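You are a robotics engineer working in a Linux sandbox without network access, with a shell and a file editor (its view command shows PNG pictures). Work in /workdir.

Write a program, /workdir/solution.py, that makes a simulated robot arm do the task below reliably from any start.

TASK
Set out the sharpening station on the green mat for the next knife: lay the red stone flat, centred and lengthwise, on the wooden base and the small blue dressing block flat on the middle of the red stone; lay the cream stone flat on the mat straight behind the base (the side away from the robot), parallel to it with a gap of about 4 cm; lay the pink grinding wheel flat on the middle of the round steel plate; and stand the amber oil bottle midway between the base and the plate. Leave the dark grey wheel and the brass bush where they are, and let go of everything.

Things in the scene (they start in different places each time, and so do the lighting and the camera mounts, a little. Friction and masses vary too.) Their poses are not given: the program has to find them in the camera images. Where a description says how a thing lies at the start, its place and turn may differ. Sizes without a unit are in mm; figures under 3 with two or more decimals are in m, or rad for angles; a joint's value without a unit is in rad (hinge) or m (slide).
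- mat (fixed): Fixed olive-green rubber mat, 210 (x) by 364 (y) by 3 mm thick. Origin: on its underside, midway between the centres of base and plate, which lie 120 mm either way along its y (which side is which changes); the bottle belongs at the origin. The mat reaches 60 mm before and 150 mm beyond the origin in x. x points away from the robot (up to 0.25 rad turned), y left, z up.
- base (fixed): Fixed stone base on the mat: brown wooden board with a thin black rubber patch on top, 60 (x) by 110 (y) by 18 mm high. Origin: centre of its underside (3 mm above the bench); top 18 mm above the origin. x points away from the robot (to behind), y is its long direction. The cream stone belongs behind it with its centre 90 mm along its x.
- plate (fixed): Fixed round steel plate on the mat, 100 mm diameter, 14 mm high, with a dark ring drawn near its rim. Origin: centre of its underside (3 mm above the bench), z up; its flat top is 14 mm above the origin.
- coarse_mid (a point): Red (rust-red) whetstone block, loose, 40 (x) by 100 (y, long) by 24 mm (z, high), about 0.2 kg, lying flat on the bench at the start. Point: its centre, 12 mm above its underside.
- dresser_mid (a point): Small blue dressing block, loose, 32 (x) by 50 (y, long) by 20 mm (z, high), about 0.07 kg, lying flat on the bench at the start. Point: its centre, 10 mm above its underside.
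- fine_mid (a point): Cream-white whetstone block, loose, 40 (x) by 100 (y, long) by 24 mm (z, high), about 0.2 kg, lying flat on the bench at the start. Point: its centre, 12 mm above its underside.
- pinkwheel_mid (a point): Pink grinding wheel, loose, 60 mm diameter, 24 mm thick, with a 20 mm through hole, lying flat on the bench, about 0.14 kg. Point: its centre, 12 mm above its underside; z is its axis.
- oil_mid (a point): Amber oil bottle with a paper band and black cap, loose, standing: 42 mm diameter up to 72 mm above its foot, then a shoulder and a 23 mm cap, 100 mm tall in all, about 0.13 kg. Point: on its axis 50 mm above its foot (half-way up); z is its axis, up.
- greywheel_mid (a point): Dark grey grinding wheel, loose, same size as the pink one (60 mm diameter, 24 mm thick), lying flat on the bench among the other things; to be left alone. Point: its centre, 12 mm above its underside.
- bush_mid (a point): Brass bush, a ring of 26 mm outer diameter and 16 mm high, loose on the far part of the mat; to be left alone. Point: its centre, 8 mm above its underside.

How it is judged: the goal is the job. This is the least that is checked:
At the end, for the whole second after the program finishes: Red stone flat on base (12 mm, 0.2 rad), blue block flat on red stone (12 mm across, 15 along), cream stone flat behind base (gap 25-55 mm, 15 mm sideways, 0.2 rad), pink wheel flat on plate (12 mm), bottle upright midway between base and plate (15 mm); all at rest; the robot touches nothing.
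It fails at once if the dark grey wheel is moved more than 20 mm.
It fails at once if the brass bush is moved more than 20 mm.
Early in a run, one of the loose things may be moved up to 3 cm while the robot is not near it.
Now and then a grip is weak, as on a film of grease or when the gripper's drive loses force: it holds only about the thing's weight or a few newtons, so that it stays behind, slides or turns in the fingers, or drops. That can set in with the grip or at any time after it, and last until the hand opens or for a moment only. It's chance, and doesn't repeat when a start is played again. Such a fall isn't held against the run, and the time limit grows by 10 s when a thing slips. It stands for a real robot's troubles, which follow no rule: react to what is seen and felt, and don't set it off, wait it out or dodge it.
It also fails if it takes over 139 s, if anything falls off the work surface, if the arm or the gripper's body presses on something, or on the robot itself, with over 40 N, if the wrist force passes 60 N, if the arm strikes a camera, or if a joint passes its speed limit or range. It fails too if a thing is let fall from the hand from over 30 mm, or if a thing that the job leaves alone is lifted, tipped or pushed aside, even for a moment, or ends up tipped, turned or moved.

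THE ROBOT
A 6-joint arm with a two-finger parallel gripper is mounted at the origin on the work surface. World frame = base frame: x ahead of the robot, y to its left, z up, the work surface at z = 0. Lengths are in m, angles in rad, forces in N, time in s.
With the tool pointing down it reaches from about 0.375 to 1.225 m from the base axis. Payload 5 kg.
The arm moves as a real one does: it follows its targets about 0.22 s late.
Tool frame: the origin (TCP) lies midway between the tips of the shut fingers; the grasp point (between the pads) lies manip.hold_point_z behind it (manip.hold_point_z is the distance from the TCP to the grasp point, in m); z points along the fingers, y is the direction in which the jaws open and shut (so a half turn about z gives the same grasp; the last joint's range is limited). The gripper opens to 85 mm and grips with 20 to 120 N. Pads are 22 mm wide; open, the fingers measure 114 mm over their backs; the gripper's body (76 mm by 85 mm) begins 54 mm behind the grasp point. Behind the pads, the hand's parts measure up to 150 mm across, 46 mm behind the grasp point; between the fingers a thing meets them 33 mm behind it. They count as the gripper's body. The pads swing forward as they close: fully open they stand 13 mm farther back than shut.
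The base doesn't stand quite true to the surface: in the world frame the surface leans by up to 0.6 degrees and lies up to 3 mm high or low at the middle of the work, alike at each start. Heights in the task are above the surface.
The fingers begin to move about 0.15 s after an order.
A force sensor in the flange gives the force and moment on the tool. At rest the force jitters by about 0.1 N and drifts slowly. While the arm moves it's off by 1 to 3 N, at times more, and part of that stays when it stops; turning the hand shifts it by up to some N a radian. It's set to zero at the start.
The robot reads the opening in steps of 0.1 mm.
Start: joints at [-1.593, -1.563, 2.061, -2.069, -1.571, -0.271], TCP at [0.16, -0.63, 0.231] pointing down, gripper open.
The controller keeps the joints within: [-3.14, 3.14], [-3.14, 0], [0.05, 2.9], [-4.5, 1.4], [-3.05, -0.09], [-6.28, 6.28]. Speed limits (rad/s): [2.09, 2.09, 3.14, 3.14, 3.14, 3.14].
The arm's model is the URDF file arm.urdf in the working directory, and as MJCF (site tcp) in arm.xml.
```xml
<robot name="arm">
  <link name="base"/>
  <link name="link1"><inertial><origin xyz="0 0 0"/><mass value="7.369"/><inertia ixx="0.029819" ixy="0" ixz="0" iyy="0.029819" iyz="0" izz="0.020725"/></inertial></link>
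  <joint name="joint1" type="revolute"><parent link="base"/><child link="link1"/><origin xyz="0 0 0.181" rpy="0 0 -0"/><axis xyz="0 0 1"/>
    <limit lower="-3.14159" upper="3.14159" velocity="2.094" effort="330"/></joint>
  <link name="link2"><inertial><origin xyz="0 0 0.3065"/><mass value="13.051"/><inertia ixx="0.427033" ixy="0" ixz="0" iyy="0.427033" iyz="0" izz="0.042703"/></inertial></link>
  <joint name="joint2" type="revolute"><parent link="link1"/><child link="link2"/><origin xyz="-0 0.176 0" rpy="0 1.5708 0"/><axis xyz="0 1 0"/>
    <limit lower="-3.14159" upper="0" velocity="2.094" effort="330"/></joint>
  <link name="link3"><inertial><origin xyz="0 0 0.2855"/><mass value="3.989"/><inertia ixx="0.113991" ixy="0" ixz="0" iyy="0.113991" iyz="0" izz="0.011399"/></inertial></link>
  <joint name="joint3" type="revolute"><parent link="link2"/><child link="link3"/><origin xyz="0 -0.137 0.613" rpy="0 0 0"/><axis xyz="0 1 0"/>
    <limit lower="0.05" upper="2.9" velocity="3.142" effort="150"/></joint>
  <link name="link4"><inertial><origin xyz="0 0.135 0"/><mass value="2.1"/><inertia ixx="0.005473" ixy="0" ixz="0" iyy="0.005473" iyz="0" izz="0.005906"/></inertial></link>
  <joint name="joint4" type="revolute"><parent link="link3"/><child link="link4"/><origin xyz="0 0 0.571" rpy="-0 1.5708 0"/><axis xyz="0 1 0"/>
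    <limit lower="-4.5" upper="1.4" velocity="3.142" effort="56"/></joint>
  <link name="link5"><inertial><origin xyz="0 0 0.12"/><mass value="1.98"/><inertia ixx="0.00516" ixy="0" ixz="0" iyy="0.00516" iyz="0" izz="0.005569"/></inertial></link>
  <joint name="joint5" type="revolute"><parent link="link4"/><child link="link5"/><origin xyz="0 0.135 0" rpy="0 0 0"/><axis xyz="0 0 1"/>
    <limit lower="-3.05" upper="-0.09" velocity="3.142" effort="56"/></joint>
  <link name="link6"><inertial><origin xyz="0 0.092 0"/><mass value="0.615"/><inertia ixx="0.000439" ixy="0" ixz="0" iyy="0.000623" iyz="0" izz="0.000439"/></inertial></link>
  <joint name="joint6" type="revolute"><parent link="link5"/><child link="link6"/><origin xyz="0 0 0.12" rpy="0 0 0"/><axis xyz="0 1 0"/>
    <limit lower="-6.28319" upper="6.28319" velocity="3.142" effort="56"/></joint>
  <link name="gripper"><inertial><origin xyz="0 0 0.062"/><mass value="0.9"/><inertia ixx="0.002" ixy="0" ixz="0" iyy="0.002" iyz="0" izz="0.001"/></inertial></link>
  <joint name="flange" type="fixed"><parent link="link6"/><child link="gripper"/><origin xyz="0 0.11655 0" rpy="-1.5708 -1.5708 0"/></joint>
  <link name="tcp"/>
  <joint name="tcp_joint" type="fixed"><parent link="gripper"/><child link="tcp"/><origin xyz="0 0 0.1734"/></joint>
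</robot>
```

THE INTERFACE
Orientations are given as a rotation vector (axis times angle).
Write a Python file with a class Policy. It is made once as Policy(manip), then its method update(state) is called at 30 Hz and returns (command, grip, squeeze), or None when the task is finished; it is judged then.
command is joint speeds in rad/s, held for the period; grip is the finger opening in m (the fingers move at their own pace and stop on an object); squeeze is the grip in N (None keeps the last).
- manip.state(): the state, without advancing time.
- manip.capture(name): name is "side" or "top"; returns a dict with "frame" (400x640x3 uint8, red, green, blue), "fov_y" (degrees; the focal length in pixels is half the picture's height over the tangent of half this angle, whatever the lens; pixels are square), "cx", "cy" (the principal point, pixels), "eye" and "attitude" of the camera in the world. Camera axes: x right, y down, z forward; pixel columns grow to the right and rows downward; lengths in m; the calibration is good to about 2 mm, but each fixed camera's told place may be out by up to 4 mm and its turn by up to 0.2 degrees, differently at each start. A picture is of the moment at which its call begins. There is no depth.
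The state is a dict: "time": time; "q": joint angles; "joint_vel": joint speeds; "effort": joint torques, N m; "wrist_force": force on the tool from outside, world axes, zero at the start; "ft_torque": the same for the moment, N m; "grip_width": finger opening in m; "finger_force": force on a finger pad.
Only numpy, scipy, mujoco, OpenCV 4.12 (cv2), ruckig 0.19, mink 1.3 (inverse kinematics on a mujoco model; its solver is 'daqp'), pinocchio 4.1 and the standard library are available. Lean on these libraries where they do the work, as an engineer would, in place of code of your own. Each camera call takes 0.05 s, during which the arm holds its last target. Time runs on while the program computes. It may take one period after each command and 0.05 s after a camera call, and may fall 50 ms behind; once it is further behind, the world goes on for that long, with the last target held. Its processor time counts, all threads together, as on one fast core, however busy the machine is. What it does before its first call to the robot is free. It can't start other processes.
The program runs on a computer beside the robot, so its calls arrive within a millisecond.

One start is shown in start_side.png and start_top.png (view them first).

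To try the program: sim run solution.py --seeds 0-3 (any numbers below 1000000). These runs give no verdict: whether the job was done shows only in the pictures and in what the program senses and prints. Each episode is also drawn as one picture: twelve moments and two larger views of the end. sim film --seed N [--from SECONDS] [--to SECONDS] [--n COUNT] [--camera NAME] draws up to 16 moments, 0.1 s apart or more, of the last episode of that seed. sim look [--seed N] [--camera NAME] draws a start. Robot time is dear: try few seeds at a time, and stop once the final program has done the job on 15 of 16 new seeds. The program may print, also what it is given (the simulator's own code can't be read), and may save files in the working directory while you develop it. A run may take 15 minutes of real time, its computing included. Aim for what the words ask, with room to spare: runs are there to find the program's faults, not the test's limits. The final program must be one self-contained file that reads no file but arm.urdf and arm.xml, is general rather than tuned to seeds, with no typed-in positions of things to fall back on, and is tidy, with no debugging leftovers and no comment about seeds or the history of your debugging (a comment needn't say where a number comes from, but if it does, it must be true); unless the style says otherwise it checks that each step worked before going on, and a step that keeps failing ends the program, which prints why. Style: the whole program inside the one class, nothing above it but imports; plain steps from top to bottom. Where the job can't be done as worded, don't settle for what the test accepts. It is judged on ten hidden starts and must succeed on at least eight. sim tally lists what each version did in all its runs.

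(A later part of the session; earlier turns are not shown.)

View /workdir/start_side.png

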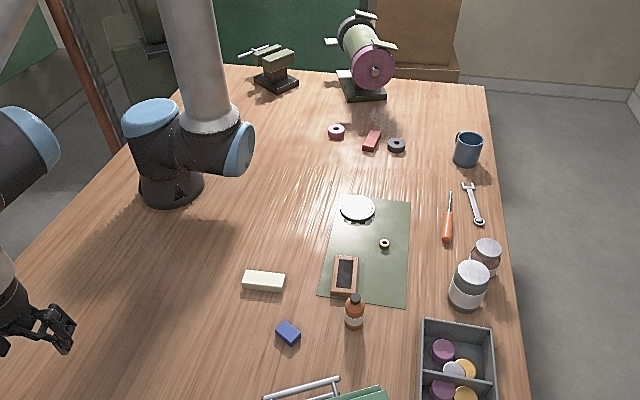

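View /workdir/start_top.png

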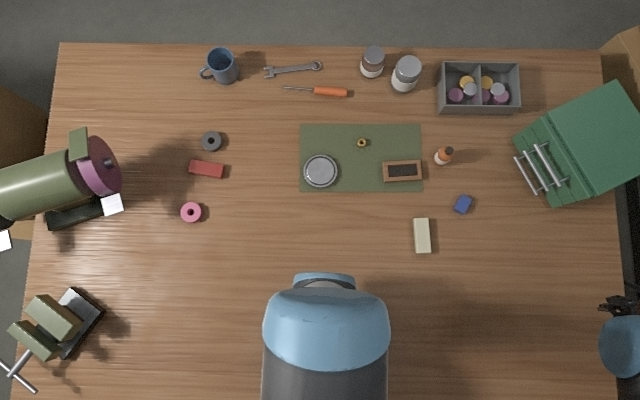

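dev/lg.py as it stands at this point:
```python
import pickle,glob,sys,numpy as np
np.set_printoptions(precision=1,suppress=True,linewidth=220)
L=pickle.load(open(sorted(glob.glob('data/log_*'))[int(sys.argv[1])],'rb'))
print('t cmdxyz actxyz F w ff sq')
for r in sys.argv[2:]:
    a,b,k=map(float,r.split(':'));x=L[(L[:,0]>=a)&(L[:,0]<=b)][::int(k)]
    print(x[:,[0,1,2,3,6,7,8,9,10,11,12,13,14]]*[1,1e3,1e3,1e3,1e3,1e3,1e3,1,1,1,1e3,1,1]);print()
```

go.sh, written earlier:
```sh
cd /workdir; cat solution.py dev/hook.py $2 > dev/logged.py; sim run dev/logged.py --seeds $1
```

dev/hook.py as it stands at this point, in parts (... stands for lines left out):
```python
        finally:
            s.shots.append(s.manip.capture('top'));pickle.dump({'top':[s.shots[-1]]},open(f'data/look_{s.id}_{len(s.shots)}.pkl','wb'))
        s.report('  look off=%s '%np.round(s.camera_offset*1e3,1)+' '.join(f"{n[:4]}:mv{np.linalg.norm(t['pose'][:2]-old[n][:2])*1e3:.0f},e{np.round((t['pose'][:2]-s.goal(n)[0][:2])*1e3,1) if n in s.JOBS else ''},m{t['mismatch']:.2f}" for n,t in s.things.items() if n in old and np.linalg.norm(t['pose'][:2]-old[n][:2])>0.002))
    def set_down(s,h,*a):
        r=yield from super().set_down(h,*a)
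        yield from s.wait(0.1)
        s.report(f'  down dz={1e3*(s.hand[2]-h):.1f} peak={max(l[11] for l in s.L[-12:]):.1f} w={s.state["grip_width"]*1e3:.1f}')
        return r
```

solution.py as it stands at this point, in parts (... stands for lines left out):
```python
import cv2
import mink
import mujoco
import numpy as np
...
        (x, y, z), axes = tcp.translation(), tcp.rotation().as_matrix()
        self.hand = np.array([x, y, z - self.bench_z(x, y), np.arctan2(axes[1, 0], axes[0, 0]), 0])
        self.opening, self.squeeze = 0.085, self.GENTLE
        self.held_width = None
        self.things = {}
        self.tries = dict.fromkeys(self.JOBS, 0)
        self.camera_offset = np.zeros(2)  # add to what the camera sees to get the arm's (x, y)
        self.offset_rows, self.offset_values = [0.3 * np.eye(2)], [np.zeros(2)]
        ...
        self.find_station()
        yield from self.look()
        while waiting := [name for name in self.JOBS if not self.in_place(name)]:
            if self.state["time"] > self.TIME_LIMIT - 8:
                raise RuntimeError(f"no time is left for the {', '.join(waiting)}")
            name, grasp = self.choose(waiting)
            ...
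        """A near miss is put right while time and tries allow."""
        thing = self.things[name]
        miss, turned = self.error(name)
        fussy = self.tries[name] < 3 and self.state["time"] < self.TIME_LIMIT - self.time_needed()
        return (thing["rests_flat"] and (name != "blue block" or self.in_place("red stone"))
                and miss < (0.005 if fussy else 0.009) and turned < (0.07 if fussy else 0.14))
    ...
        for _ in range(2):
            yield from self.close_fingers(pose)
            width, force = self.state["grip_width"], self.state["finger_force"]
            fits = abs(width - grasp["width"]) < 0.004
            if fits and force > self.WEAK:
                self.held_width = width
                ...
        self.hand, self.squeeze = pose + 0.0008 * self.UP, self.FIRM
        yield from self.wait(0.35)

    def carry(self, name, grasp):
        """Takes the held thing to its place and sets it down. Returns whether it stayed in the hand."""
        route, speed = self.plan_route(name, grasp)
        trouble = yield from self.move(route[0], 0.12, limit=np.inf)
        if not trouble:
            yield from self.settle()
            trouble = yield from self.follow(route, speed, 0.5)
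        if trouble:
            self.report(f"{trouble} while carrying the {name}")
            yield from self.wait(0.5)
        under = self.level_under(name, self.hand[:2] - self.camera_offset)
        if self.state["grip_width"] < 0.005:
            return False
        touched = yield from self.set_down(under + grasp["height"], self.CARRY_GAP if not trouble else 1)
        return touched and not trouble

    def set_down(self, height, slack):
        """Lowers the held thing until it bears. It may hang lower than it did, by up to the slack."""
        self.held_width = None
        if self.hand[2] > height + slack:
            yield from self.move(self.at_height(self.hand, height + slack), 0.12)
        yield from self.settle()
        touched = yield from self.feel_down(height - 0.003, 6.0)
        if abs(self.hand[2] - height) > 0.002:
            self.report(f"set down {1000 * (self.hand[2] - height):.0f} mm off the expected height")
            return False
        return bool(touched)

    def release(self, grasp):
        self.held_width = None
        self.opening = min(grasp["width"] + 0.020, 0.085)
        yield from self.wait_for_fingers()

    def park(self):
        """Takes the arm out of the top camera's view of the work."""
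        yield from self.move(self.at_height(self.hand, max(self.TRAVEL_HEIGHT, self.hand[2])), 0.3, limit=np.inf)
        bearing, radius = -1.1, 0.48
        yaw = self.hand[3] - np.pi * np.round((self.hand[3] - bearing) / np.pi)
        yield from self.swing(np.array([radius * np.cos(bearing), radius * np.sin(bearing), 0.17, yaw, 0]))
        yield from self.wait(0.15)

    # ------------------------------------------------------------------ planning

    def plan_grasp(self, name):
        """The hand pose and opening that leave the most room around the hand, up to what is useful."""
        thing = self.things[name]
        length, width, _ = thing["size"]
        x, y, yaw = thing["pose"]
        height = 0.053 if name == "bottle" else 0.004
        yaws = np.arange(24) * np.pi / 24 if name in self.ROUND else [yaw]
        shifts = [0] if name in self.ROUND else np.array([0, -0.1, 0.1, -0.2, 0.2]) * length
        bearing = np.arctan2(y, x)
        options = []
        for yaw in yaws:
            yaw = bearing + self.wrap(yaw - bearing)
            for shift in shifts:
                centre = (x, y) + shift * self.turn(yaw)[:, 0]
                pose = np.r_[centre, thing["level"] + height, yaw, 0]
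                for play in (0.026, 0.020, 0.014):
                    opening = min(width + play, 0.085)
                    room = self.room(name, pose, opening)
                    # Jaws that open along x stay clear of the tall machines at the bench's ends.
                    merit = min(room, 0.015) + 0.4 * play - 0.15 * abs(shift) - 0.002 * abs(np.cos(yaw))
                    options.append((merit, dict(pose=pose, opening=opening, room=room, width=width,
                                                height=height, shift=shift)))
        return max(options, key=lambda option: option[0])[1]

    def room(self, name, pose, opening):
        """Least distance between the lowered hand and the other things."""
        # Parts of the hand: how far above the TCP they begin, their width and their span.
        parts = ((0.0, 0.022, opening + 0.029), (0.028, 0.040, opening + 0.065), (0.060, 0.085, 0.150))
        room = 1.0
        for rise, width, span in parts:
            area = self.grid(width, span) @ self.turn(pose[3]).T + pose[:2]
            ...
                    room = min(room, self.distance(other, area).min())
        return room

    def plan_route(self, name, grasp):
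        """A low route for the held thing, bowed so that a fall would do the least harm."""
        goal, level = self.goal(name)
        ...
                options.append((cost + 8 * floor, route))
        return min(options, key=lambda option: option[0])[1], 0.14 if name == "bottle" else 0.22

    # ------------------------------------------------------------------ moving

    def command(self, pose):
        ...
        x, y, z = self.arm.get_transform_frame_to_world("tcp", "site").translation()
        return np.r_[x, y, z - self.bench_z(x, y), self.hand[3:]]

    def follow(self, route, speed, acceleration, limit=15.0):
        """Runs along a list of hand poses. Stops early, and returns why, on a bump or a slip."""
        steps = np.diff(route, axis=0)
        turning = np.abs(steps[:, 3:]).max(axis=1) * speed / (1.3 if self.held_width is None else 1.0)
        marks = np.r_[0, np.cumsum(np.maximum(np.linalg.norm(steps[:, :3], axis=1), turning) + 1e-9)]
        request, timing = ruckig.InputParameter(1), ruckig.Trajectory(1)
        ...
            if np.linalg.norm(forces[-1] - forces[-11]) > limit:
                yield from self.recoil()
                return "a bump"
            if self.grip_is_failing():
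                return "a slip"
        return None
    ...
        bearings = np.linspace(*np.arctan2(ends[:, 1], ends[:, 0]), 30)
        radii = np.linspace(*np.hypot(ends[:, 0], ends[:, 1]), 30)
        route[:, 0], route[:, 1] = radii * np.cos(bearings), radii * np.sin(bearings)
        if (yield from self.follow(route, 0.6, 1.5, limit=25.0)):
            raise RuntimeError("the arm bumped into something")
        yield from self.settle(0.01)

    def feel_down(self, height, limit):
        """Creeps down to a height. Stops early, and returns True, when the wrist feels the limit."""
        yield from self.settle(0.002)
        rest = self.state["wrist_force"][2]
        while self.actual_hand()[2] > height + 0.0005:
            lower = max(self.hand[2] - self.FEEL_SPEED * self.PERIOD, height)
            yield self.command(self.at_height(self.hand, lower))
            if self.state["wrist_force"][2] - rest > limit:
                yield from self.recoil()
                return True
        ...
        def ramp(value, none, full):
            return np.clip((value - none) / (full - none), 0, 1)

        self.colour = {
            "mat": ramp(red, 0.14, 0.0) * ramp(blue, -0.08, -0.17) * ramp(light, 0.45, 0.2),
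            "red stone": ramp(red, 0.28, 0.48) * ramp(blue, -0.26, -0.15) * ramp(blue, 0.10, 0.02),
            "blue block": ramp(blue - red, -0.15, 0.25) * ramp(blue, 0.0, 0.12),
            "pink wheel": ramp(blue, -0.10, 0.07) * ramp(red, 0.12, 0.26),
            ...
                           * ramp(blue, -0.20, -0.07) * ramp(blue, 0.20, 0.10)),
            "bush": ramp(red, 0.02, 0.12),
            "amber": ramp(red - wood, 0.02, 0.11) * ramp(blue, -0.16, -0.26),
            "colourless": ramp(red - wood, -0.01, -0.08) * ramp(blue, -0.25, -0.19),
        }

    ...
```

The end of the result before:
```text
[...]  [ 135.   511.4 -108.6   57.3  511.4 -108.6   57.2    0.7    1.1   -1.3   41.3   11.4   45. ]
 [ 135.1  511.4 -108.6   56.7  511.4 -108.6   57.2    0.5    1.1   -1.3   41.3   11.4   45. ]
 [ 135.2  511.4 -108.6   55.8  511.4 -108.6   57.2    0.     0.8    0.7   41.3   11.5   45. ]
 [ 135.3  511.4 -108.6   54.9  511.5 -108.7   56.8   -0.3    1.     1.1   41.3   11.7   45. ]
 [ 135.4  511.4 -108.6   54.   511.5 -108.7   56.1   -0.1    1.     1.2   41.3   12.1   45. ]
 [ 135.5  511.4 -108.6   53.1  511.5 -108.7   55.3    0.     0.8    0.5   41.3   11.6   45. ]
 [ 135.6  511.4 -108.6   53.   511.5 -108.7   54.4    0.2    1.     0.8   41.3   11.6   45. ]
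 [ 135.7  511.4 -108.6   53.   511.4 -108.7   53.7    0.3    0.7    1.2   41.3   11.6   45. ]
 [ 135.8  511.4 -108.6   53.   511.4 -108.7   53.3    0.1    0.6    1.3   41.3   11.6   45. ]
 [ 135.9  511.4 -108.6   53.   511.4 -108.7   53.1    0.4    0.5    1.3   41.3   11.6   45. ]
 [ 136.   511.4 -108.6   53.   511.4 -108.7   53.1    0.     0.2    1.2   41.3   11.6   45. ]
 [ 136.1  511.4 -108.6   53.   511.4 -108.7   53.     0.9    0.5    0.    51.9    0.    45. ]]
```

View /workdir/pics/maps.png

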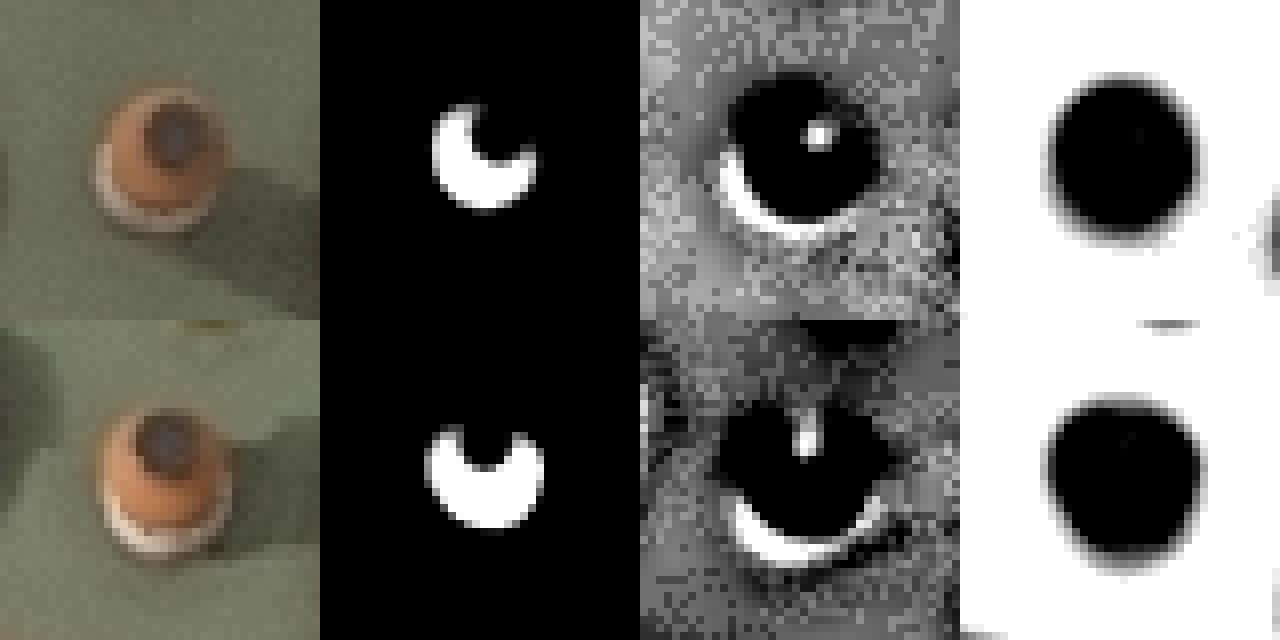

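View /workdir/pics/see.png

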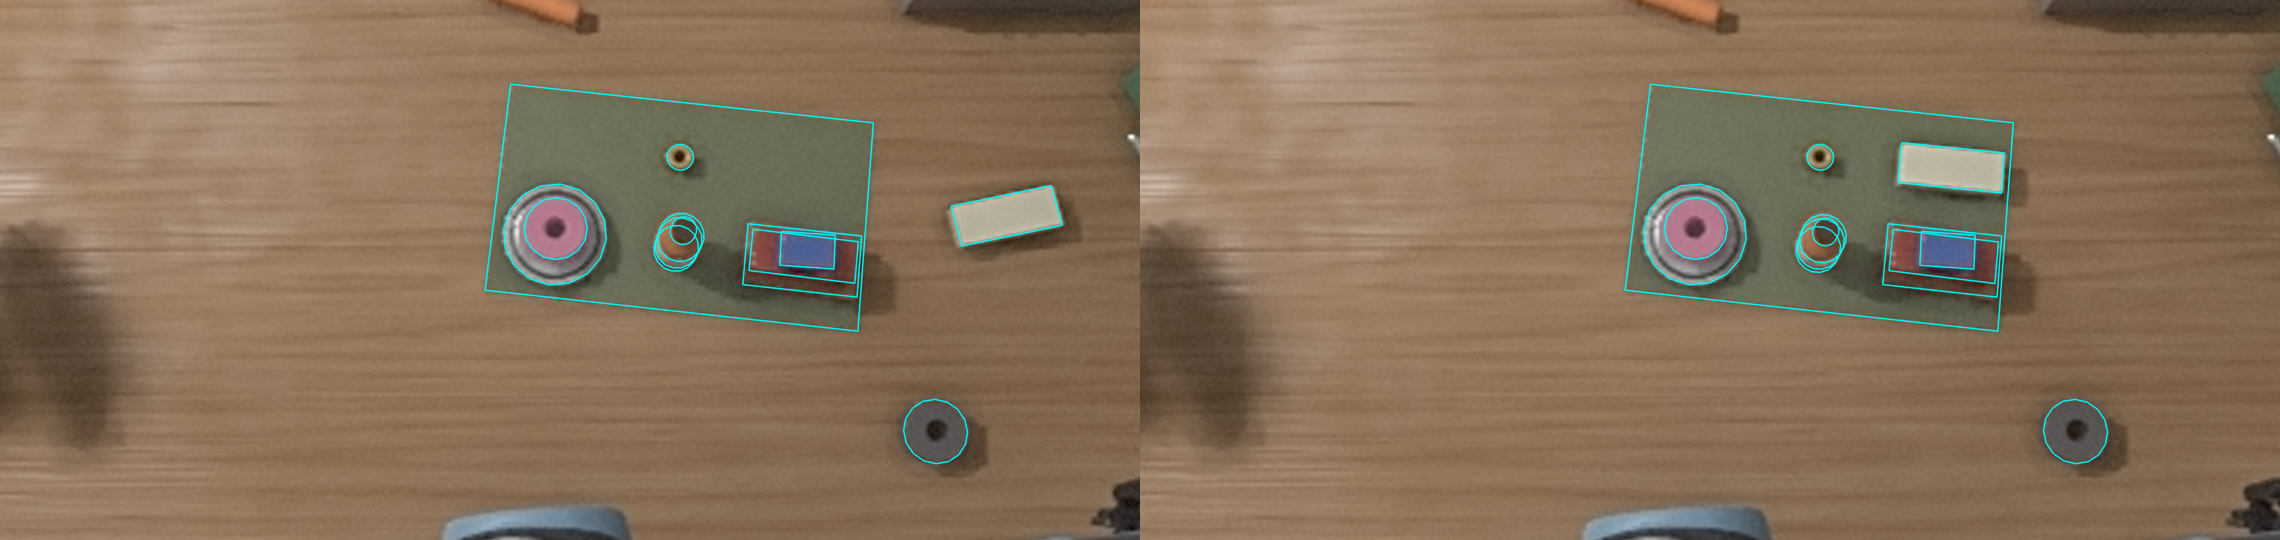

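```bash
cd /workdir; python - <<'E'
s=open('solution.py').read()
def rep(a,b):
    global s
    assert s.count(a)==1,a
    s=s.replace(a,b)
def between(a,b,new):
    global s
    i=s.index(a);j=s.index(b,i);s=s[:i]+new+s[j:]
rep('''        self.colour = {
            "mat": ramp(red, 0.14, 0.0) * ramp(blue, -0.08, -0.17) * ramp(light, 0.45, 0.2),
''','''        mat = ramp(red, 0.14, 0.0) * ramp(blue, -0.08, -0.17) * ramp(light, 0.45, 0.2)
        self.colour = {
            "mat": mat,
''')
rep("* ramp(blue, -0.25, -0.19),","* ramp(blue, -0.25, -0.19) * (1 - mat),")
rep('abs(width - grasp["width"]) < 0.004','abs(width - grasp["width"]) < 0.005')
between("    def carry(","    def release(",'''    def carry(self, name, grasp):
        """Takes the held thing to its place and sets it down. Returns whether all went as planned."""
        route = self.plan_route(name, grasp)

        def failing_grip():
            if abs(self.state["grip_width"] - self.held_width) > 0.0025:
                return "a slip"
            if self.state["finger_force"] < self.WEAK and self.clear_below(name, grasp):
                return "a weak grip"
            return None

        trouble = yield from self.follow([self.hand, route[0]], 0.12, 1.0, np.inf, failing_grip)
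        if not trouble:
            yield from self.settle(0.002)
            speed = 0.14 if name == "bottle" else 0.22
            trouble = yield from self.follow(route, speed, 0.5, 12.0, failing_grip)
        if trouble:
            self.report(f"{trouble} while carrying the {name}")
            self.hand = self.hand if trouble == "a weak grip" else self.actual_hand()
            yield from self.wait(0.4)
        return (yield from self.set_down(name, grasp)) and not trouble

    def clear_below(self, name, grasp):
        """Whether the held thing could be put down and let go right where it is."""
        pose = self.at_height(self.hand, 0.004 + grasp["height"]) - np.r_[self.camera_offset, 0, 0, 0]
        area = self.load_outline(name, grasp) @ self.turn(pose[3]).T + pose[:2]
        others = [other for other in self.things if other not in (name, "mat")]
        return (self.room(name, pose, grasp["opening"]) > 0.005
                and all(self.distance(other, area).min() > 0.005 for other in others))

    def set_down(self, name, grasp):
        """Lowers the held thing until it bears; slowly all the way, as it may hang lower than it did."""
        height = self.level_under(name, self.hand[:2] - self.camera_offset) + grasp["height"]
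        touched = yield from self.feel_down(height - 0.002, 6.0, holding=True)
        if self.state["grip_width"] < 0.005:
            self.report(f"the {name} has left the hand")
            self.deadline += 10
            return False
        if abs(self.hand[2] - height) > 0.002:
            self.report(f"the {name} was set down {1000 * (self.hand[2] - height):.0f} mm off the expected height")
            return False
        return touched

''')
rep('''        self.held_width = None
        self.opening = min(grasp["width"] + 0.020, 0.085)''','''        self.opening = min(grasp["width"] + 0.020, 0.085)''')
rep('''        self.held_width = None
''','''        self.held_width = None
        self.deadline = self.TIME_LIMIT
''')
rep('self.state["time"] > self.TIME_LIMIT - 8','self.state["time"] > self.deadline - 14')
rep('self.TIME_LIMIT - self.time_needed()','self.deadline - self.time_needed()')
between("    def plan_grasp(","    def room(",'''    def plan_grasp(self, name):
        """The most central and deepest grasp that leaves room around the hand."""
        thing = self.things[name]
        length, width, _ = thing["size"]
        x, y, yaw = thing["pose"]
        # Each way to hold it: the hand's yaw, its turn against the thing, the width, the shift along it.
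        if name in self.ROUND:
            ways = [(yaw, 0, width, 0) for yaw in np.arange(24) * np.pi / 24]
        else:
            ways = [(yaw, 0, width, shift) for shift in np.linspace(-0.3, 0.3, 7) * length]
        if name == "blue block":
            ways.append((yaw + np.pi / 2, np.pi / 2, length, 0))
        heights = (0.053,) if name == "bottle" else (0.004, 0.012)

        bearing = np.arctan2(y, x)
        options = []
        for (yaw, twist, width, shift), height, play in product(ways, heights, (0.026, 0.020, 0.014)):
            yaw = bearing + self.wrap(yaw - bearing)
            pose = np.r_[(x, y) + shift * self.turn(yaw)[:, 0], thing["level"] + height, yaw, 0]
            opening = min(width + play, 0.085)
            room = self.room(name, pose, opening)
            merit = min(room, 0.015) + 0.4 * play - 0.25 * abs(shift) - height - 0.004 * twist
            if name in self.ROUND:  # jaws that open along x keep clear of the machines at the bench's ends
                merit -= 0.002 * abs(np.cos(yaw))
            options.append((merit, dict(pose=pose, opening=opening, room=room, width=width,
                                        height=height, shift=shift, twist=twist)))
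        return max(options, key=lambda option: option[0])[1]

''')
between("    def plan_route(","    # ------------------------------------------------------------------ moving",'''    def load_outline(self, name, grasp):
        """Points covering the held thing and the fingers, in the hand's frame."""
        length, width, _ = self.SIZE[name]
        load = self.circle(width, 0)[:, :2] if name in self.ROUND else self.grid(length, width, count=5)
        load = load @ self.turn(grasp["twist"]).T - (grasp["shift"], 0)
        return np.vstack([load, self.grid(0.022, grasp["width"] + 0.029, count=3)])

    def plan_route(self, name, grasp):
        """A low route for the held thing, bowed so that a fall would do the least harm."""
        goal, level = self.goal(name)
        start = self.hand
        yaw = start[3] + self.wrap(goal[2] + grasp["twist"] - start[3])
        end = np.r_[goal[:2] + self.camera_offset + grasp["shift"] * self.turn(yaw)[:, 0], 0, yaw, 0]
        share = np.linspace(0, 1, 61)[:, None]
        turns = np.array([self.turn(yaw).T for yaw in np.linspace(start[3], end[3], len(share))])
        load = self.load_outline(name, grasp) @ turns
        whole_hand = np.hstack([load, self.grid(0.085, 0.150, count=5) @ turns])
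        across = self.turn(np.pi / 2) @ (end - start)[:2]
        least_radius = min(0.39, np.hypot(*start[:2]), np.hypot(*end[:2]))
        least_level = max(self.things[name]["level"] if level > 0.02 else 0, 0) * 0 + self.top("mat")

        options = []
        for bow, skew in product(np.linspace(-0.5, 0.5, 15), (0, -1.2, 1.2)):
            route = start + share * (end - start)
            route[:, :2] += bow * across * np.sin(np.pi * share) * (1 + skew * (share - 0.5))
            travel = np.r_[0, np.cumsum(np.linalg.norm(np.diff(route[:, :2], axis=0), axis=1))]

            # Stay within reach, and away from the clutter behind and beside the work.
            cost = travel[-1] + 100 * (
                max(0, least_radius - np.hypot(route[:, 0], route[:, 1]).min())
                + max(0, route[:, 0].max() - max(start[0], end[0]) - 0.03)
                + max(0, np.abs(route[:, 1]).max() - max(abs(start[1]), abs(end[1])) - 0.01))

            floor = np.full(len(route), self.top("mat"))
            floor[0], floor[-1] = max(self.things[name]["level"], floor[0]), level
            for other in self.things.keys() - {name, "mat"}:
                swept = (whole_hand if other == "bottle" else load) + route[:, None, :2] - self.camera_offset
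                gaps = self.distance(other, swept).min(axis=1)
                floor = np.where(gaps < 0.007, np.maximum(floor, self.top(other)), floor)
                harm = 3.0 if other in self.LEFT_ALONE + ("bottle",) else 0.7
                cost += harm * np.clip(1 - gaps / 0.04, 0, 1).mean()
            floor = (floor - 0.8 * np.abs(travel - travel[:, None])).max(axis=1)
            route[:, 2] = floor + self.CARRY_GAP + grasp["height"]
            options.append((cost + 4 * floor.max() + 4 * floor.mean(), route))
        return min(options, key=lambda option: option[0])[1]

''')
rep('''        least_level = max(self.things[name]["level"] if level > 0.02 else 0, 0) * 0 + self.top("mat")
''','')
rep("import cv2\n","from itertools import product\n\nimport cv2\n")
rep('''def follow(self, route, speed, acceleration, limit=15.0):
        """Runs along a list of hand poses. Stops early, and returns why, on a bump or a slip."""''','''def follow(self, route, speed, acceleration, limit, watch=lambda: None):
        """Runs along a list of hand poses. Stops early, and returns why, on a bump or when the watch says so."""''')
rep("speed / (1.3 if self.held_width is None else 1.0)","speed / 1.3")
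between("            if self.grip_is_failing():","    def move(",'''            if trouble := watch():
                return trouble
        return None

''')
rep("self.follow(route, 0.6, 1.5, limit=25.0)","self.follow(route, 0.6, 1.5, 20.0)")
rep("def feel_down(self, height, limit):","def feel_down(self, height, limit, holding=False):")
rep('''        while self.actual_hand()[2] > height + 0.0005:
''','''        while self.actual_hand()[2] > height + 0.0005:
            if holding and self.state["grip_width"] < 0.005:
                break
''')
open('solution.py','w').write(s)
h=open('dev/hook.py').read()
h=h.replace("def set_down(s,h,*a):\n        r=yield from super().set_down(h,*a)\n        yield from s.wait(0.1)","def set_down(s,n,g):\n        h=s.level_under(n,s.hand[:2]-s.camera_offset)+g['height'];z=s.hand[2]\n        r=yield from super().set_down(n,g)").replace("f'  down dz","f'  down {n} from {1e3*(z-h):.0f} dz")
open('dev/hook.py','w').write(h)
E
bash dev/go.sh 4-5; bash dev/go.sh 8-9
```

```text
seed 4: ran (108.4 s, 2.72 s of it while the program computed)
  peaks (forces smoothed over 0.04 s; joint_speed as a share of its limit): {'wrist_N': 25.2, 'joint_speed': 0.58}
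  printed:
      1.3 s    look off=[0. 0.] 
     12.6 s    down red stone from 26 dz=0.1 peak=29.7 w=39.1
     15.8 s    look off=[0. 0.] red :mv279,e[-5.1 -1.7],m0.00
     26.9 s    down red stone from 26 dz=0.3 peak=6.2 w=39.1
     31.6 s    look off=[ 4.6 -0.2] red :mv5,e[-0.4 -0.7],m0.00
     43.3 s    down blue block from 26 dz=-0.1 peak=23.4 w=30.9
     46.5 s    look off=[ 4.7 -0.3] blue:mv393,e[ 1.4 -2.8],m0.01
     59.0 s    down pink wheel from 26 dz=0.3 peak=22.9 w=57.4
     63.8 s    look off=[4.5 0.8] pink:mv235,e[3.1 1.7],m0.01
     78.5 s    down bottle from 26 dz=0.2 peak=18.5 w=40.3
     83.2 s    look off=[3.7 0.4] bott:mv366,e[ 0.6 -0.3],m0.36
    102.1 s    down cream stone from 69 dz=0.1 peak=25.9 w=39.1
    107.0 s    look off=[3.6 0.4] crea:mv461,e[-0.7  2.3],m0.02
    107.0 s  cream stone in place: off by 2.4 mm and 0.01 rad
    107.0 s  red stone in place: off by 1.1 mm and 0.02 rad
    107.0 s  blue block in place: off by 3.5 mm and 0.01 rad
    107.0 s  pink wheel in place: off by 3.5 mm and 0.00 rad
    107.0 s  bottle in place: off by 0.7 mm and 0.00 rad
seed 5: ran (89.06 s, 3.14 s of it while the program computed)
  peaks (forces smoothed over 0.04 s; joint_speed as a share of its limit): {'wrist_N': 20.6, 'joint_speed': 0.59}
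  printed:
      1.4 s    look off=[0. 0.] 
      4.7 s  the fingers met something on the way to the cream stone
      7.3 s    look off=[0. 0.] crea:mv24,e[-165.4 -386.6],m0.02
     19.3 s    down cream stone from 26 dz=0.2 peak=18.3 w=39.1
     23.1 s    look off=[0. 0.] crea:mv420,e[-1.  -0.4],m0.04
     34.9 s    down red stone from 26 dz=0.1 peak=25.0 w=39.1
     38.6 s    look off=[ 0.7 -0.1] red :mv468,e[-2.  -2.4],m0.00
     50.6 s  the blue block was set down 3 mm off the expected height
     50.6 s    down blue block from 26 dz=3.1 peak=11.7 w=30.6
     55.4 s    look off=[1.8 0.1] blue:mv182,e[0.1 0.7],m0.01
     66.1 s    down pink wheel from 26 dz=0.6 peak=21.2 w=58.6
     69.4 s    look off=[1.8 0.1] pink:mv266,e[-1.3 -1.1],m0.00
     82.9 s    down bottle from 26 dz=0.3 peak=18.4 w=40.3
     87.7 s    look off=[2.2 0.1] bott:mv260,e[ 0.3 -1.4],m0.36
     87.7 s  cream stone in place: off by 1.1 mm and 0.03 rad
     87.7 s  red stone in place: off by 3.4 mm and 0.01 rad
     87.7 s  blue block in place: off by 0.7 mm and 0.01 rad
     87.7 s  pink wheel in place: off by 1.7 mm and 0.00 rad
     87.7 s  bottle in place: off by 1.5 mm and 0.00 rad
seed 4 drawn, picture: /workdir/pics/film_25_4.png
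seed 5 drawn, picture: /workdir/pics/film_25_5.png
2 run
seed 8: ran (138.52 s, 3.59 s of it while the program computed)
  peaks (forces smoothed over 0.04 s; joint_speed as a share of its limit): {'wrist_N': 18.08, 'joint_speed': 0.59}
  printed:
      1.2 s    look off=[0. 0.] 
      6.1 s  the fingers met something on the way to the red stone
     10.4 s    look off=[0. 0.] red :mv18,e[-165.   211.8],m0.00
     23.6 s    down red stone from 26 dz=0.2 peak=17.7 w=39.1
     28.2 s    look off=[0. 0.] red :mv268,e[-2.1 -0.6],m0.00
     40.2 s    down blue block from 26 dz=0.1 peak=16.3 w=30.9
     43.8 s    look off=[1.8 0.3] blue:mv446,e[ 1.8 -4.6],m0.01
     57.5 s    down pink wheel from 26 dz=0.6 peak=13.2 w=57.7
     62.3 s    look off=[1.  6.3] pink:mv525,e[ 0.  -0.3],m0.00
     73.2 s    down blue block from 26 dz=0.1 peak=21.4 w=30.9
     77.9 s    look off=[0.9 6.4] blue:mv5,e[ 1.3 -0.1],m0.01
     82.7 s  poor grip on the bottle: 41 mm wide, 5 N
     84.2 s  poor grip on the bottle: 41 mm wide, 4 N
     87.0 s    look off=[0.7 6.6] 
     96.9 s  a weak grip while carrying the bottle
    100.2 s  the bottle was set down 3 mm off the expected height
    100.2 s    down bottle from 26 dz=2.8 peak=19.7 w=40.0
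    103.4 s    look off=[0.7 6.6] bott:mv279,e[-25.9 -19.8],m0.32
    118.6 s    down cream stone from 53 dz=0.3 peak=14.9 w=39.1
    122.3 s    look off=[0.7 6.6] crea:mv384,e[-0.2 -0.8],m0.01
    133.9 s    down bottle from 26 dz=0.3 peak=18.0 w=40.3
    137.2 s    look off=[0.7 7.1] bott:mv34,e[1.4 0.5],m0.30
    137.2 s  cream stone in place: off by 0.8 mm and 0.02 rad
    137.2 s  red stone in place: off by 2.6 mm and 0.01 rad
    137.2 s  blue block in place: off by 1.2 mm and 0.00 rad
    137.2 s  pink wheel in place: off by 0.1 mm and 0.00 rad
    137.2 s  bottle in place: off by 1.5 mm and 0.00 rad
seed 9: ran (99.83 s, 2.12 s of it while the program computed)
  peaks (forces smoothed over 0.04 s; joint_speed as a share of its limit): {'wrist_N': 22.16, 'joint_speed': 0.6}
  printed:
      1.1 s    look off=[0. 0.] 
     14.1 s    down cream stone from 26 dz=0.3 peak=16.6 w=39.1
     17.8 s    look off=[0. 0.] crea:mv523,e[3.2 1.1],m0.02 blue:mv24,e[-152.2  628. ],m0.01
     31.4 s    down pink wheel from 26 dz=0.4 peak=21.7 w=57.7
     36.1 s    look off=[-3.1  2.1] pink:mv500,e[0.8 0.6],m0.02
     48.0 s    down bottle from 26 dz=0.3 peak=18.6 w=40.3
     51.1 s    look off=[-3.5  2.5] bott:mv306,e[1.6 1.5],m0.38
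     68.2 s    down red stone from 72 dz=0.1 peak=25.8 w=39.1
     71.7 s    look off=[-4.1  3. ] red :mv410,e[-0.5 -1.6],m0.00
     78.6 s  a weak grip while carrying the blue block
     79.0 s  the blue block has left the hand
     79.0 s    down blue block from 29 dz=29.0 peak=0.1 w=0.0
     83.0 s    look off=[-4.1  3.1] blue:mv29,e[-75.5 199. ],m0.01
     95.0 s    down blue block from 26 dz=0.1 peak=19.2 w=30.9
     98.5 s    look off=[-4.1  3.1] blue:mv212,e[-0.2  0.8],m0.01
     98.5 s  cream stone in place: off by 3.4 mm and 0.02 rad
     98.5 s  red stone in place: off by 1.8 mm and 0.01 rad
     98.5 s  blue block in place: off by 0.8 mm and 0.05 rad
     98.5 s  pink wheel in place: off by 1.0 mm and 0.00 rad
     98.5 s  bottle in place: off by 2.4 mm and 0.00 rad
seed 8 drawn, picture: /workdir/pics/film_27_8.png
seed 9 drawn, picture: /workdir/pics/film_27_9.png
2 run
```

View /workdir/pics/film_27_8.png

```bash
cd /workdir; python dev/lg.py -3 3.6:5.2:1 47:50.8:4; python dev/lg.py -2 5:6.6:2 81.5:85:3 96.4:100.3:4
```

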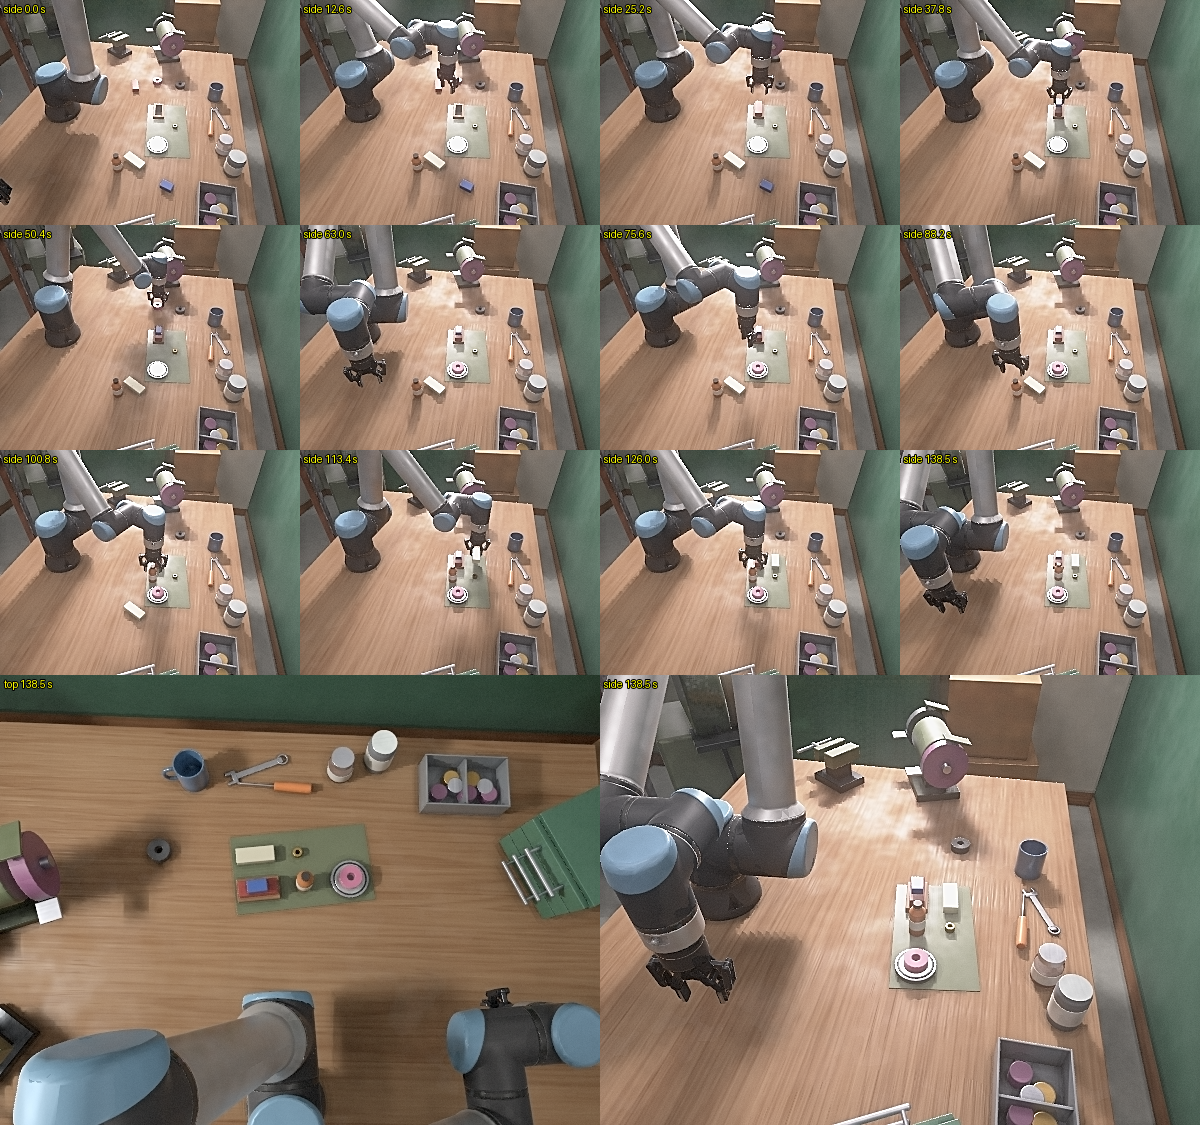

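```text
t cmdxyz actxyz F w ff sq
[[   3.6  389.3 -203.5   23.9  390.1 -204.5   69.5    0.2   -0.3   -0.4   66.     0.    20. ]
 [   3.6  389.3 -203.5   21.9  390.1 -204.5   62.1    1.2    0.8   -1.2   66.     0.    20. ]
 [   3.7  389.3 -203.5   20.8  390.  -204.4   55.1    1.5    0.3   -0.1   66.     0.    20. ]
 [   3.7  389.3 -203.5   20.5  389.9 -204.3   48.7    1.6    0.3   -0.9   66.     0.    20. ]
 [   3.8  389.3 -203.5   20.4  389.8 -204.1   42.9    0.9   -1.    -0.6   66.     0.    20. ]
 [   3.8  389.3 -203.5   20.4  389.7 -204.    38.     1.2   -0.6   -0.9   66.     0.    20. ]
 [   3.8  389.3 -203.5   20.4  389.6 -203.9   33.9    1.2   -0.4   -1.4   66.     0.    20. ]
 [   3.9  389.3 -203.5   20.4  389.5 -203.8   30.7    0.7   -0.9   -0.8   66.     0.    20. ]
 [   3.9  389.3 -203.5   20.4  389.4 -203.7   28.1    1.1    0.1   -0.3   66.     0.    20. ]
 [   3.9  389.3 -203.5   20.4  389.4 -203.6   26.1    1.4   -0.6   -1.1   66.     0.    20. ]
 [   4.   389.3 -203.5   20.4  389.3 -203.5   24.7    0.3   -0.2   -0.    66.     0.    20. ]
 [   4.   389.3 -203.5   20.4  389.3 -203.5   23.5    1.5   -0.2    0.6   66.     0.    20. ]
 [   4.   389.3 -203.5   20.4  389.3 -203.5   22.7    1.6   -0.2    0.4   66.     0.    20. ]
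 [   4.   389.3 -203.5   20.1  389.3 -203.5   22.2    1.7   -0.4    0.6   66.     0.    20. ]
 [   4.1  389.3 -203.5   19.8  389.3 -203.5   21.7    1.6   -0.2    0.3   66.     0.    20. ]
 [   4.1  389.3 -203.5   19.5  389.3 -203.5   21.3    1.3   -0.3    0.5   66.     0.    20. ]
 [   4.2  389.3 -203.5   19.2  389.3 -203.5   21.1    1.3   -0.6    0.3   66.     0.    20. ]
 [   4.2  389.3 -203.5   18.9  389.3 -203.5   20.8    1.4   -0.2    0.5   66.     0.    20. ]
 [   4.2  389.3 -203.5   18.6  389.3 -203.5   20.6    1.3   -0.6    0.5   66.     0.    20. ]
 [   4.2  389.3 -203.5   18.3  389.3 -203.5   20.4    1.1   -0.1    0.6   66.     0.    20. ]
 [   4.3  389.3 -203.5   18.   389.3 -203.5   20.1    1.2   -0.3    0.5   66.     0.    20. ]
 [   4.3  389.3 -203.5   17.7  389.3 -203.5   19.8    1.    -0.5    0.2   66.     0.    20. ]
 [   4.3  389.3 -203.5   17.4  389.3 -203.5   19.6    1.3   -0.1    0.7   66.     0.    20. ]
 [   4.4  389.3 -203.5   17.1  389.3 -203.5   19.3    1.2   -0.4    1.    66.     0.    20. ]
 [   4.4  389.3 -203.5   16.8  389.3 -203.5   19.     1.6   -0.2    1.1   66.     0.    20. ]
 [   4.5  389.3 -203.5   16.5  389.3 -203.5   18.7    1.5    0.3    1.2   66.     0.    20. ]
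 [   4.5  389.3 -203.5   16.2  389.3 -203.5   18.4    1.3    0.3    0.8   66.     0.    20. ]
 [   4.5  389.3 -203.5   15.9  389.3 -203.5   18.1    1.4   -0.1    1.    66.     0.    20. ]
 [   4.5  389.3 -203.5   15.6  389.3 -203.5   17.8    1.4   -0.5    0.8   66.     0.    20. ]
 [   4.6  389.4 -203.6   21.5  389.4 -203.5   17.6    0.1    1.7   10.7   66.     5.    20. ]
 [   4.6  389.4 -203.6   21.5  389.6 -203.7   17.5   -0.6    2.6   16.9   66.     8.    20. ]
 [   4.7  389.4 -203.5   17.6  389.8 -203.9   17.4   -0.9    3.2   20.1   66.    10.    20. ]
 [   4.7  389.4 -203.5   17.6  389.8 -204.    17.6    0.4    0.6    7.3   66.     3.5   20. ]
 [   4.7  389.4 -203.5   18.1  389.6 -203.8   17.9    1.3   -0.     0.3   66.     0.    20. ]
 [   4.8  389.4 -203.5   19.2  389.5 -203.7   18.2    1.3   -0.     0.6   66.     0.    20. ]
 [   4.8  389.4 -203.5   21.5  389.5 -203.6   18.3    1.6   -0.4    0.4   66.     0.    20. ]
 [   4.8  389.4 -203.5   24.8  389.4 -203.6   18.2    1.5   -0.2   -0.2   66.     0.    20. ]
 [   4.8  389.4 -203.5   29.2  389.4 -203.5   18.3    1.3   -0.1   -0.3   66.     0.    20. ]
 [   4.9  389.4 -203.5   34.8  389.3 -203.5   18.6    0.9    0.1   -0.7   66.     0.    20. ]
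 [   4.9  389.4 -203.5   41.5  389.3 -203.5   19.3    0.9   -0.    -0.9   66.     0.    20. ]
 [   5.   389.4 -203.5   49.2  389.3 -203.4   20.5    0.7    0.3   -0.9   66.     0.    20. ]
 [   5.   389.4 -203.5   58.1  389.2 -203.4   22.4    0.8   -0.3   -1.2   66.     0.    20. ]
 [   5.   389.4 -203.5   67.6  389.2 -203.4   25.     1.6    0.7   -1.9   66.     0.    20. ]
 [   5.   389.4 -203.5   77.6  389.2 -203.4   28.6    0.8    0.8   -1.8   66.     0.    20. ]
 [   5.1  389.4 -203.5   87.6  389.3 -203.5   33.     1.1    0.9   -1.5   66.     0.    20. ]
 [   5.1  389.4 -203.5   97.2  389.4 -203.6   38.3    1.3    0.5   -1.2   66.     0.    20. ]
 [   5.2  389.4 -203.5  106.3  389.5 -203.7   44.6    2.     0.5   -0.5   66.     0.    20. ]
 [   5.2  389.4 -203.5  114.3  389.6 -203.9   51.6    1.5   -0.4   -0.6   66.     0.    20. ]]

[[ 47.  523.9 184.4  75.  562.  209.3  60.7   1.6  -6.1  -2.   31.1  44.1  45. ]
 [ 47.1 502.1 179.4  75.  543.3 194.5  69.9   1.4  -5.1  -0.4  31.1  44.1  45. ]
 [ 47.3 488.9 177.   75.  521.  185.2  73.7   0.4  -4.4  -1.3  31.1  44.1  45. ]
 [ 47.4 484.3 176.3  75.  502.4 180.1  74.7   0.5  -4.   -0.9  31.1  44.1  45. ]
 [ 47.5 484.2 176.3  75.  491.  177.7  74.9   0.8  -5.3  -0.9  31.1  44.1  45. ]
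 [ 47.7 484.2 176.3  75.  486.3 176.7  75.    0.8  -4.4  -0.8  31.1  44.1  45. ]
 [ 47.8 484.2 176.3  73.8 484.8 176.4  74.9   1.5  -4.7  -0.6  30.8  47.7  45. ]
 [ 48.  484.2 176.3  72.6 484.3 176.3  74.4   1.3  -4.6  -0.4  30.6  50.8  45. ]
 [ 48.1 484.2 176.3  71.4 484.2 176.3  73.5   1.5  -4.3  -0.6  30.6  50.8  45. ]
 [ 48.2 484.2 176.3  70.2 484.2 176.3  72.3   1.2  -4.8  -0.7  30.6  50.8  45. ]
 [ 48.4 484.2 176.3  69.  484.1 176.3  71.2   0.9  -5.2   0.   30.6  50.8  45. ]
 [ 48.5 484.2 176.3  67.8 484.1 176.3  70.    0.8  -5.2  -0.2  30.6  50.8  45. ]
 [ 48.6 484.2 176.3  66.6 484.1 176.3  68.8   0.5  -4.9   0.2  30.6  50.8  45. ]
 [ 48.8 484.2 176.3  65.4 484.1 176.3  67.6   0.6  -4.9  -0.3  30.6  50.8  45. ]
 [ 48.9 484.2 176.3  64.2 484.1 176.3  66.4   0.6  -5.3  -0.5  30.6  50.8  45. ]
 [ 49.  484.2 176.3  63.  484.1 176.3  65.2   0.4  -4.8  -0.4  30.6  50.8  45. ]
 [ 49.1 484.2 176.3  61.8 484.1 176.3  64.    1.3  -5.   -0.9  30.6  50.8  45. ]
 [ 49.3 484.2 176.3  60.6 484.1 176.3  62.8   0.6  -4.8  -0.5  30.6  50.8  45. ]
 [ 49.4 484.2 176.3  59.4 484.1 176.3  61.6   0.7  -4.9  -0.4  30.6  50.8  45. ]
 [ 49.5 484.2 176.3  58.2 484.1 176.3  60.4   0.6  -5.4  -0.6  30.6  50.8  45. ]
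 [ 49.7 484.2 176.3  57.  484.1 176.3  59.2   0.2  -5.1  -0.4  30.6  50.8  45. ]
 [ 49.8 484.2 176.3  55.8 484.1 176.3  58.    0.7  -5.1   0.7  30.6  50.8  45. ]
 [ 50.  484.2 176.3  54.6 484.1 176.3  56.8   0.6  -4.8   0.3  30.6  50.8  45. ]
 [ 50.1 484.2 176.3  53.4 484.1 176.3  55.6   1.   -4.9  -0.4  30.6  50.8  45. ]
 [ 50.2 484.2 176.3  52.2 484.1 176.3  54.4   0.4  -5.1   0.2  30.6  50.8  45. ]
 [ 50.4 484.2 176.3  51.  484.1 176.3  53.2   0.9  -4.6  -0.1  30.6  50.8  45. ]
 [ 50.5 484.3 176.3  56.  484.2 176.3  52.1  -0.   -4.7   5.9  30.6  51.6  45. ]
 [ 50.6 484.2 176.3  52.1 484.5 176.3  52.4   1.2  -4.4  -0.5  30.6  50.9  45. ]
 [ 50.8 484.2 176.3  52.1 484.2 176.3  52.5   0.9  -4.4  -0.9  32.1   3.2  45. ]]

t cmdxyz actxyz F w ff sq
[[   5.   352.3 -345.8    4.   352.3 -345.9   10.    -0.7    2.    -0.1   66.     0.    20. ]
 [   5.1  352.3 -345.8    4.   352.3 -345.9    8.2   -0.8    2.3   -0.6   66.     0.    20. ]
 [   5.1  352.3 -345.8    4.   352.3 -345.8    6.5   -0.9    2.1   -0.4   66.     0.    20. ]
 [   5.2  352.3 -345.8    4.   352.3 -345.8    5.4   -1.3    2.2   -0.    66.     0.    20. ]
 [   5.3  352.3 -345.8    4.   352.3 -345.8    4.8   -0.9    2.2   -0.2   66.     0.    20. ]
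 [   5.3  352.3 -345.8    4.   352.3 -345.8    4.4   -0.8    2.    -0.1   66.     0.    20. ]
 [   5.4  352.3 -345.8    4.   352.3 -345.8    4.2   -0.4    1.9   -0.3   66.     0.    20. ]
 [   5.5  352.3 -345.8    4.   352.3 -345.8    4.1   -0.7    1.9   -0.4   66.     0.    20. ]
 [   5.5  352.3 -345.8    4.   352.3 -345.8    4.1   -0.7    1.6   -0.3   60.2    0.    20. ]
 [   5.6  352.3 -345.8    4.   352.3 -345.8    4.    -0.7    2.    -0.2   50.5    0.    20. ]
 [   5.7  352.3 -345.8    4.   352.3 -345.9    4.    -1.5    0.6    0.7   40.4    0.4   20. ]
 [   5.7  352.3 -345.8    4.   352.4 -346.     4.2   -0.9    2.1    3.8   39.7   20.6   20. ]
 [   5.8  352.3 -345.8    4.8  352.4 -346.     4.2   -0.7    2.4    4.    39.7   20.5   45. ]
 [   5.9  352.3 -345.8    4.8  352.5 -346.2    4.3   -1.2    2.6    6.5   39.1   44.8   45. ]
 [   5.9  352.3 -345.8    4.8  352.4 -346.1    4.3   -0.7    1.5   -1.    39.1   45.1   45. ]
 [   6.   352.3 -345.8    4.8  352.3 -345.8    4.4   -1.1    2.2   -2.1   39.1   45.3   45. ]
 [   6.1  352.3 -345.8    4.8  352.3 -345.7    4.5   -0.8    2.3   -2.6   39.1   45.3   45. ]
 [   6.1  352.3 -345.8    4.9  352.2 -345.7    4.6   -0.9    2.3   -2.5   39.1   45.3   45. ]
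 [   6.2  352.3 -345.8    6.5  352.2 -345.7    4.6   -0.9    2.3   -2.6   39.1   45.3   45. ]
 [   6.3  352.3 -345.8   11.9  352.2 -345.7    4.7   -0.5    2.1   -2.7   39.1   45.3   45. ]
 [   6.3  352.3 -345.8   19.6  352.2 -345.6    5.3   -1.     1.8   -3.4   39.1   45.3   45. ]
 [   6.4  352.3 -345.8   27.6  352.2 -345.6    7.2   -0.8    2.1   -3.5   39.1   45.3   45. ]
 [   6.5  352.3 -345.8   35.6  352.2 -345.6   11.2   -0.3    2.1   -3.7   39.1   45.3   45. ]
 [   6.5  352.3 -345.8   43.6  352.2 -345.7   16.7   -0.7    2.8   -3.3   39.1   45.3   45. ]
 [   6.6  352.3 -345.8   51.6  352.3 -345.8   23.4   -0.6    2.4   -3.2   39.1   45.3   45. ]]

[[  81.5  460.  -149.9  156.9  485.6   -4.5  151.8    1.3    2.7    0.2   51.9    0.    45. ]
 [  81.6  437.4 -205.4  158.9  480.8  -64.1  153.9    2.2    2.2   -0.    51.9    0.    45. ]
 [  81.7  408.1 -257.6  161.   468.6 -122.8  156.     0.3    0.9    0.    51.9    0.    45. ]
 [  81.8  372.5 -305.8  163.1  449.2 -179.5  158.     1.     1.2    0.4   51.9    0.    45. ]
 [  81.9  331.2 -349.2  165.2  423.  -233.3  160.1    0.6    0.6   -0.7   51.9    0.    45. ]
 [  82.   288.2 -384.7  167.1  390.3 -283.6  162.2    1.     1.5   -0.6   51.9    0.    45. ]
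 [  82.1  253.2 -408.1  168.6  352.1 -328.9  164.3   -0.5   -0.5    0.6   51.9    0.    45. ]
 [  82.2  229.6 -421.4  169.5  312.  -366.4  166.2   -1.     1.4   -0.9   51.9    0.    45. ]
 [  82.3  218.9 -427.2  170.   275.9 -393.7  167.7   -1.3    0.2   -0.7   51.9    0.    45. ]
 [  82.4  217.7 -427.8  170.   248.4 -411.2  168.9   -2.7    0.8   -0.    51.9    0.    45. ]
 [  82.5  217.7 -427.8  170.   231.6 -420.7  169.5   -1.     1.2   -0.6   51.9    0.    45. ]
 [  82.6  217.7 -427.8  170.   223.5 -424.9  169.8   -0.9    1.5   -0.8   51.9    0.    45. ]
 [  82.7  217.7 -427.8  170.   220.1 -426.6  169.9   -1.     2.1   -0.5   51.9    0.    45. ]
 [  83.2  219.9 -426.6  169.9  217.8 -427.8  170.    -0.6    1.5   -0.2   51.9    0.    45. ]
 [  83.2  233.3 -419.7  169.4  218.1 -427.6  170.    -1.     1.3   -0.3   53.4    0.    45. ]
 [  83.3  259.3 -405.   168.4  221.4 -426.   169.9   -2.3    1.    -0.6   58.     0.    45. ]
 [  83.5  296.7 -380.   166.8  232.6 -420.3  169.5   -2.4    0.5   -0.3   58.     0.    45. ]
 [  83.5  340.7 -343.1  164.8  254.2 -408.3  168.6   -2.7    0.4    0.9   58.     0.    45. ]
 [  83.7  381.6 -299.3  162.8  286.4 -387.6  167.3   -0.4   -0.5    0.8   58.     0.    45. ]
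 [  83.8  416.8 -250.7  160.7  325.2 -357.3  165.7   -2.    -0.6   -1.6   58.     0.    45. ]
 [  83.8  445.7 -198.2  158.7  364.8 -318.7  163.8   -0.6   -0.1   -0.7   58.     0.    45. ]
 [  84.   467.9 -142.6  156.7  401.4 -273.7  161.8    0.3    1.8   -1.9   58.     0.    45. ]
 [  84.   483.2  -84.6  154.6  432.9 -223.5  159.8   -0.2    0.4    0.2   58.     0.    45. ]
 [  84.2  491.3  -25.3  152.6  458.2 -169.6  157.7    0.4    0.6   -2.1   58.     0.    45. ]
 [  84.2  492.1   34.6  150.6  476.8 -112.7  155.7   -0.4    0.1   -2.    58.     0.    45. ]
 [  84.3  485.6   94.2  148.6  488.4  -54.   153.7   -1.     2.3    0.2   58.     0.    45. ]
 [  84.5  472.   152.6  146.6  492.8    5.8  151.6    1.5    1.9   -0.9   58.     0.    45. ]
 [  84.5  451.4  208.8  144.6  489.8   65.7  149.6    0.3    2.3   -0.8   58.     0.    45. ]
 [  84.7  426.5  258.4  142.7  479.6  124.7  147.6    1.8    2.4   -1.5   58.     0.    45. ]
 [  84.8  404.2  293.8  141.3  462.6  181.5  145.6    1.7    1.6   -0.6   58.     0.    45. ]
 [  84.8  388.3  315.4  140.4  440.9  231.8  143.8   -0.5    3.    -1.5   58.     0.    45. ]
 [  85.   381.1  324.8  140.   419.   271.2  142.2   -1.5    4.5   -0.6   58.     0.    45. ]]

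[[  96.4  464.5   91.9  141.7  456.8  124.6  138.1   -1.     0.8   -0.5   51.9    0.    45. ]
 [  96.5  472.8   35.9  144.3  460.3  110.6  140.1   -0.4    1.1    0.    51.9    0.    45. ]
 [  96.7  473.1  -41.4  147.8  467.6   75.4  142.2    0.1    2.    -1.1   51.9    0.    45. ]
 [  96.8  460.4 -120.2  151.5  474.    16.8  145.1    0.8    0.8   -0.1   51.9    0.    45. ]
 [  97.   434.5 -195.7  155.2  471.9  -55.8  148.5    0.6   -0.2   -0.6   51.9    0.    45. ]
 [  97.1  396.5 -265.9  158.9  457.4 -132.   152.2    1.9   -0.1   -0.3   51.9    0.    45. ]
 [  97.2  347.3 -328.7  162.5  429.9 -206.3  155.8    0.5   -0.4   -1.9   51.9    0.    45. ]
 [  97.3  291.  -380.5  166.   390.3 -275.4  159.5    0.3    0.    -1.3   51.9    0.    45. ]
 [  97.5  246.1 -411.6  168.5  340.5 -336.2  163.1    0.5   -1.2   -1.1   51.9    0.    45. ]
 [  97.6  221.8 -425.5  169.8  289.6 -381.9  166.2   -2.    -0.9   -0.3   51.9    0.    45. ]
 [  97.8  217.7 -427.8  170.   250.1 -409.3  168.4   -1.7   -1.8   -0.3   51.9    0.    45. ]
 [  97.9  217.7 -427.8  170.   228.9 -421.8  169.5   -1.1   -1.     0.6   51.9    0.    45. ]
 [  98.   217.7 -427.8  170.   221.2 -426.   169.8   -0.4   -0.7   -0.6   51.9    0.    45. ]]
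```

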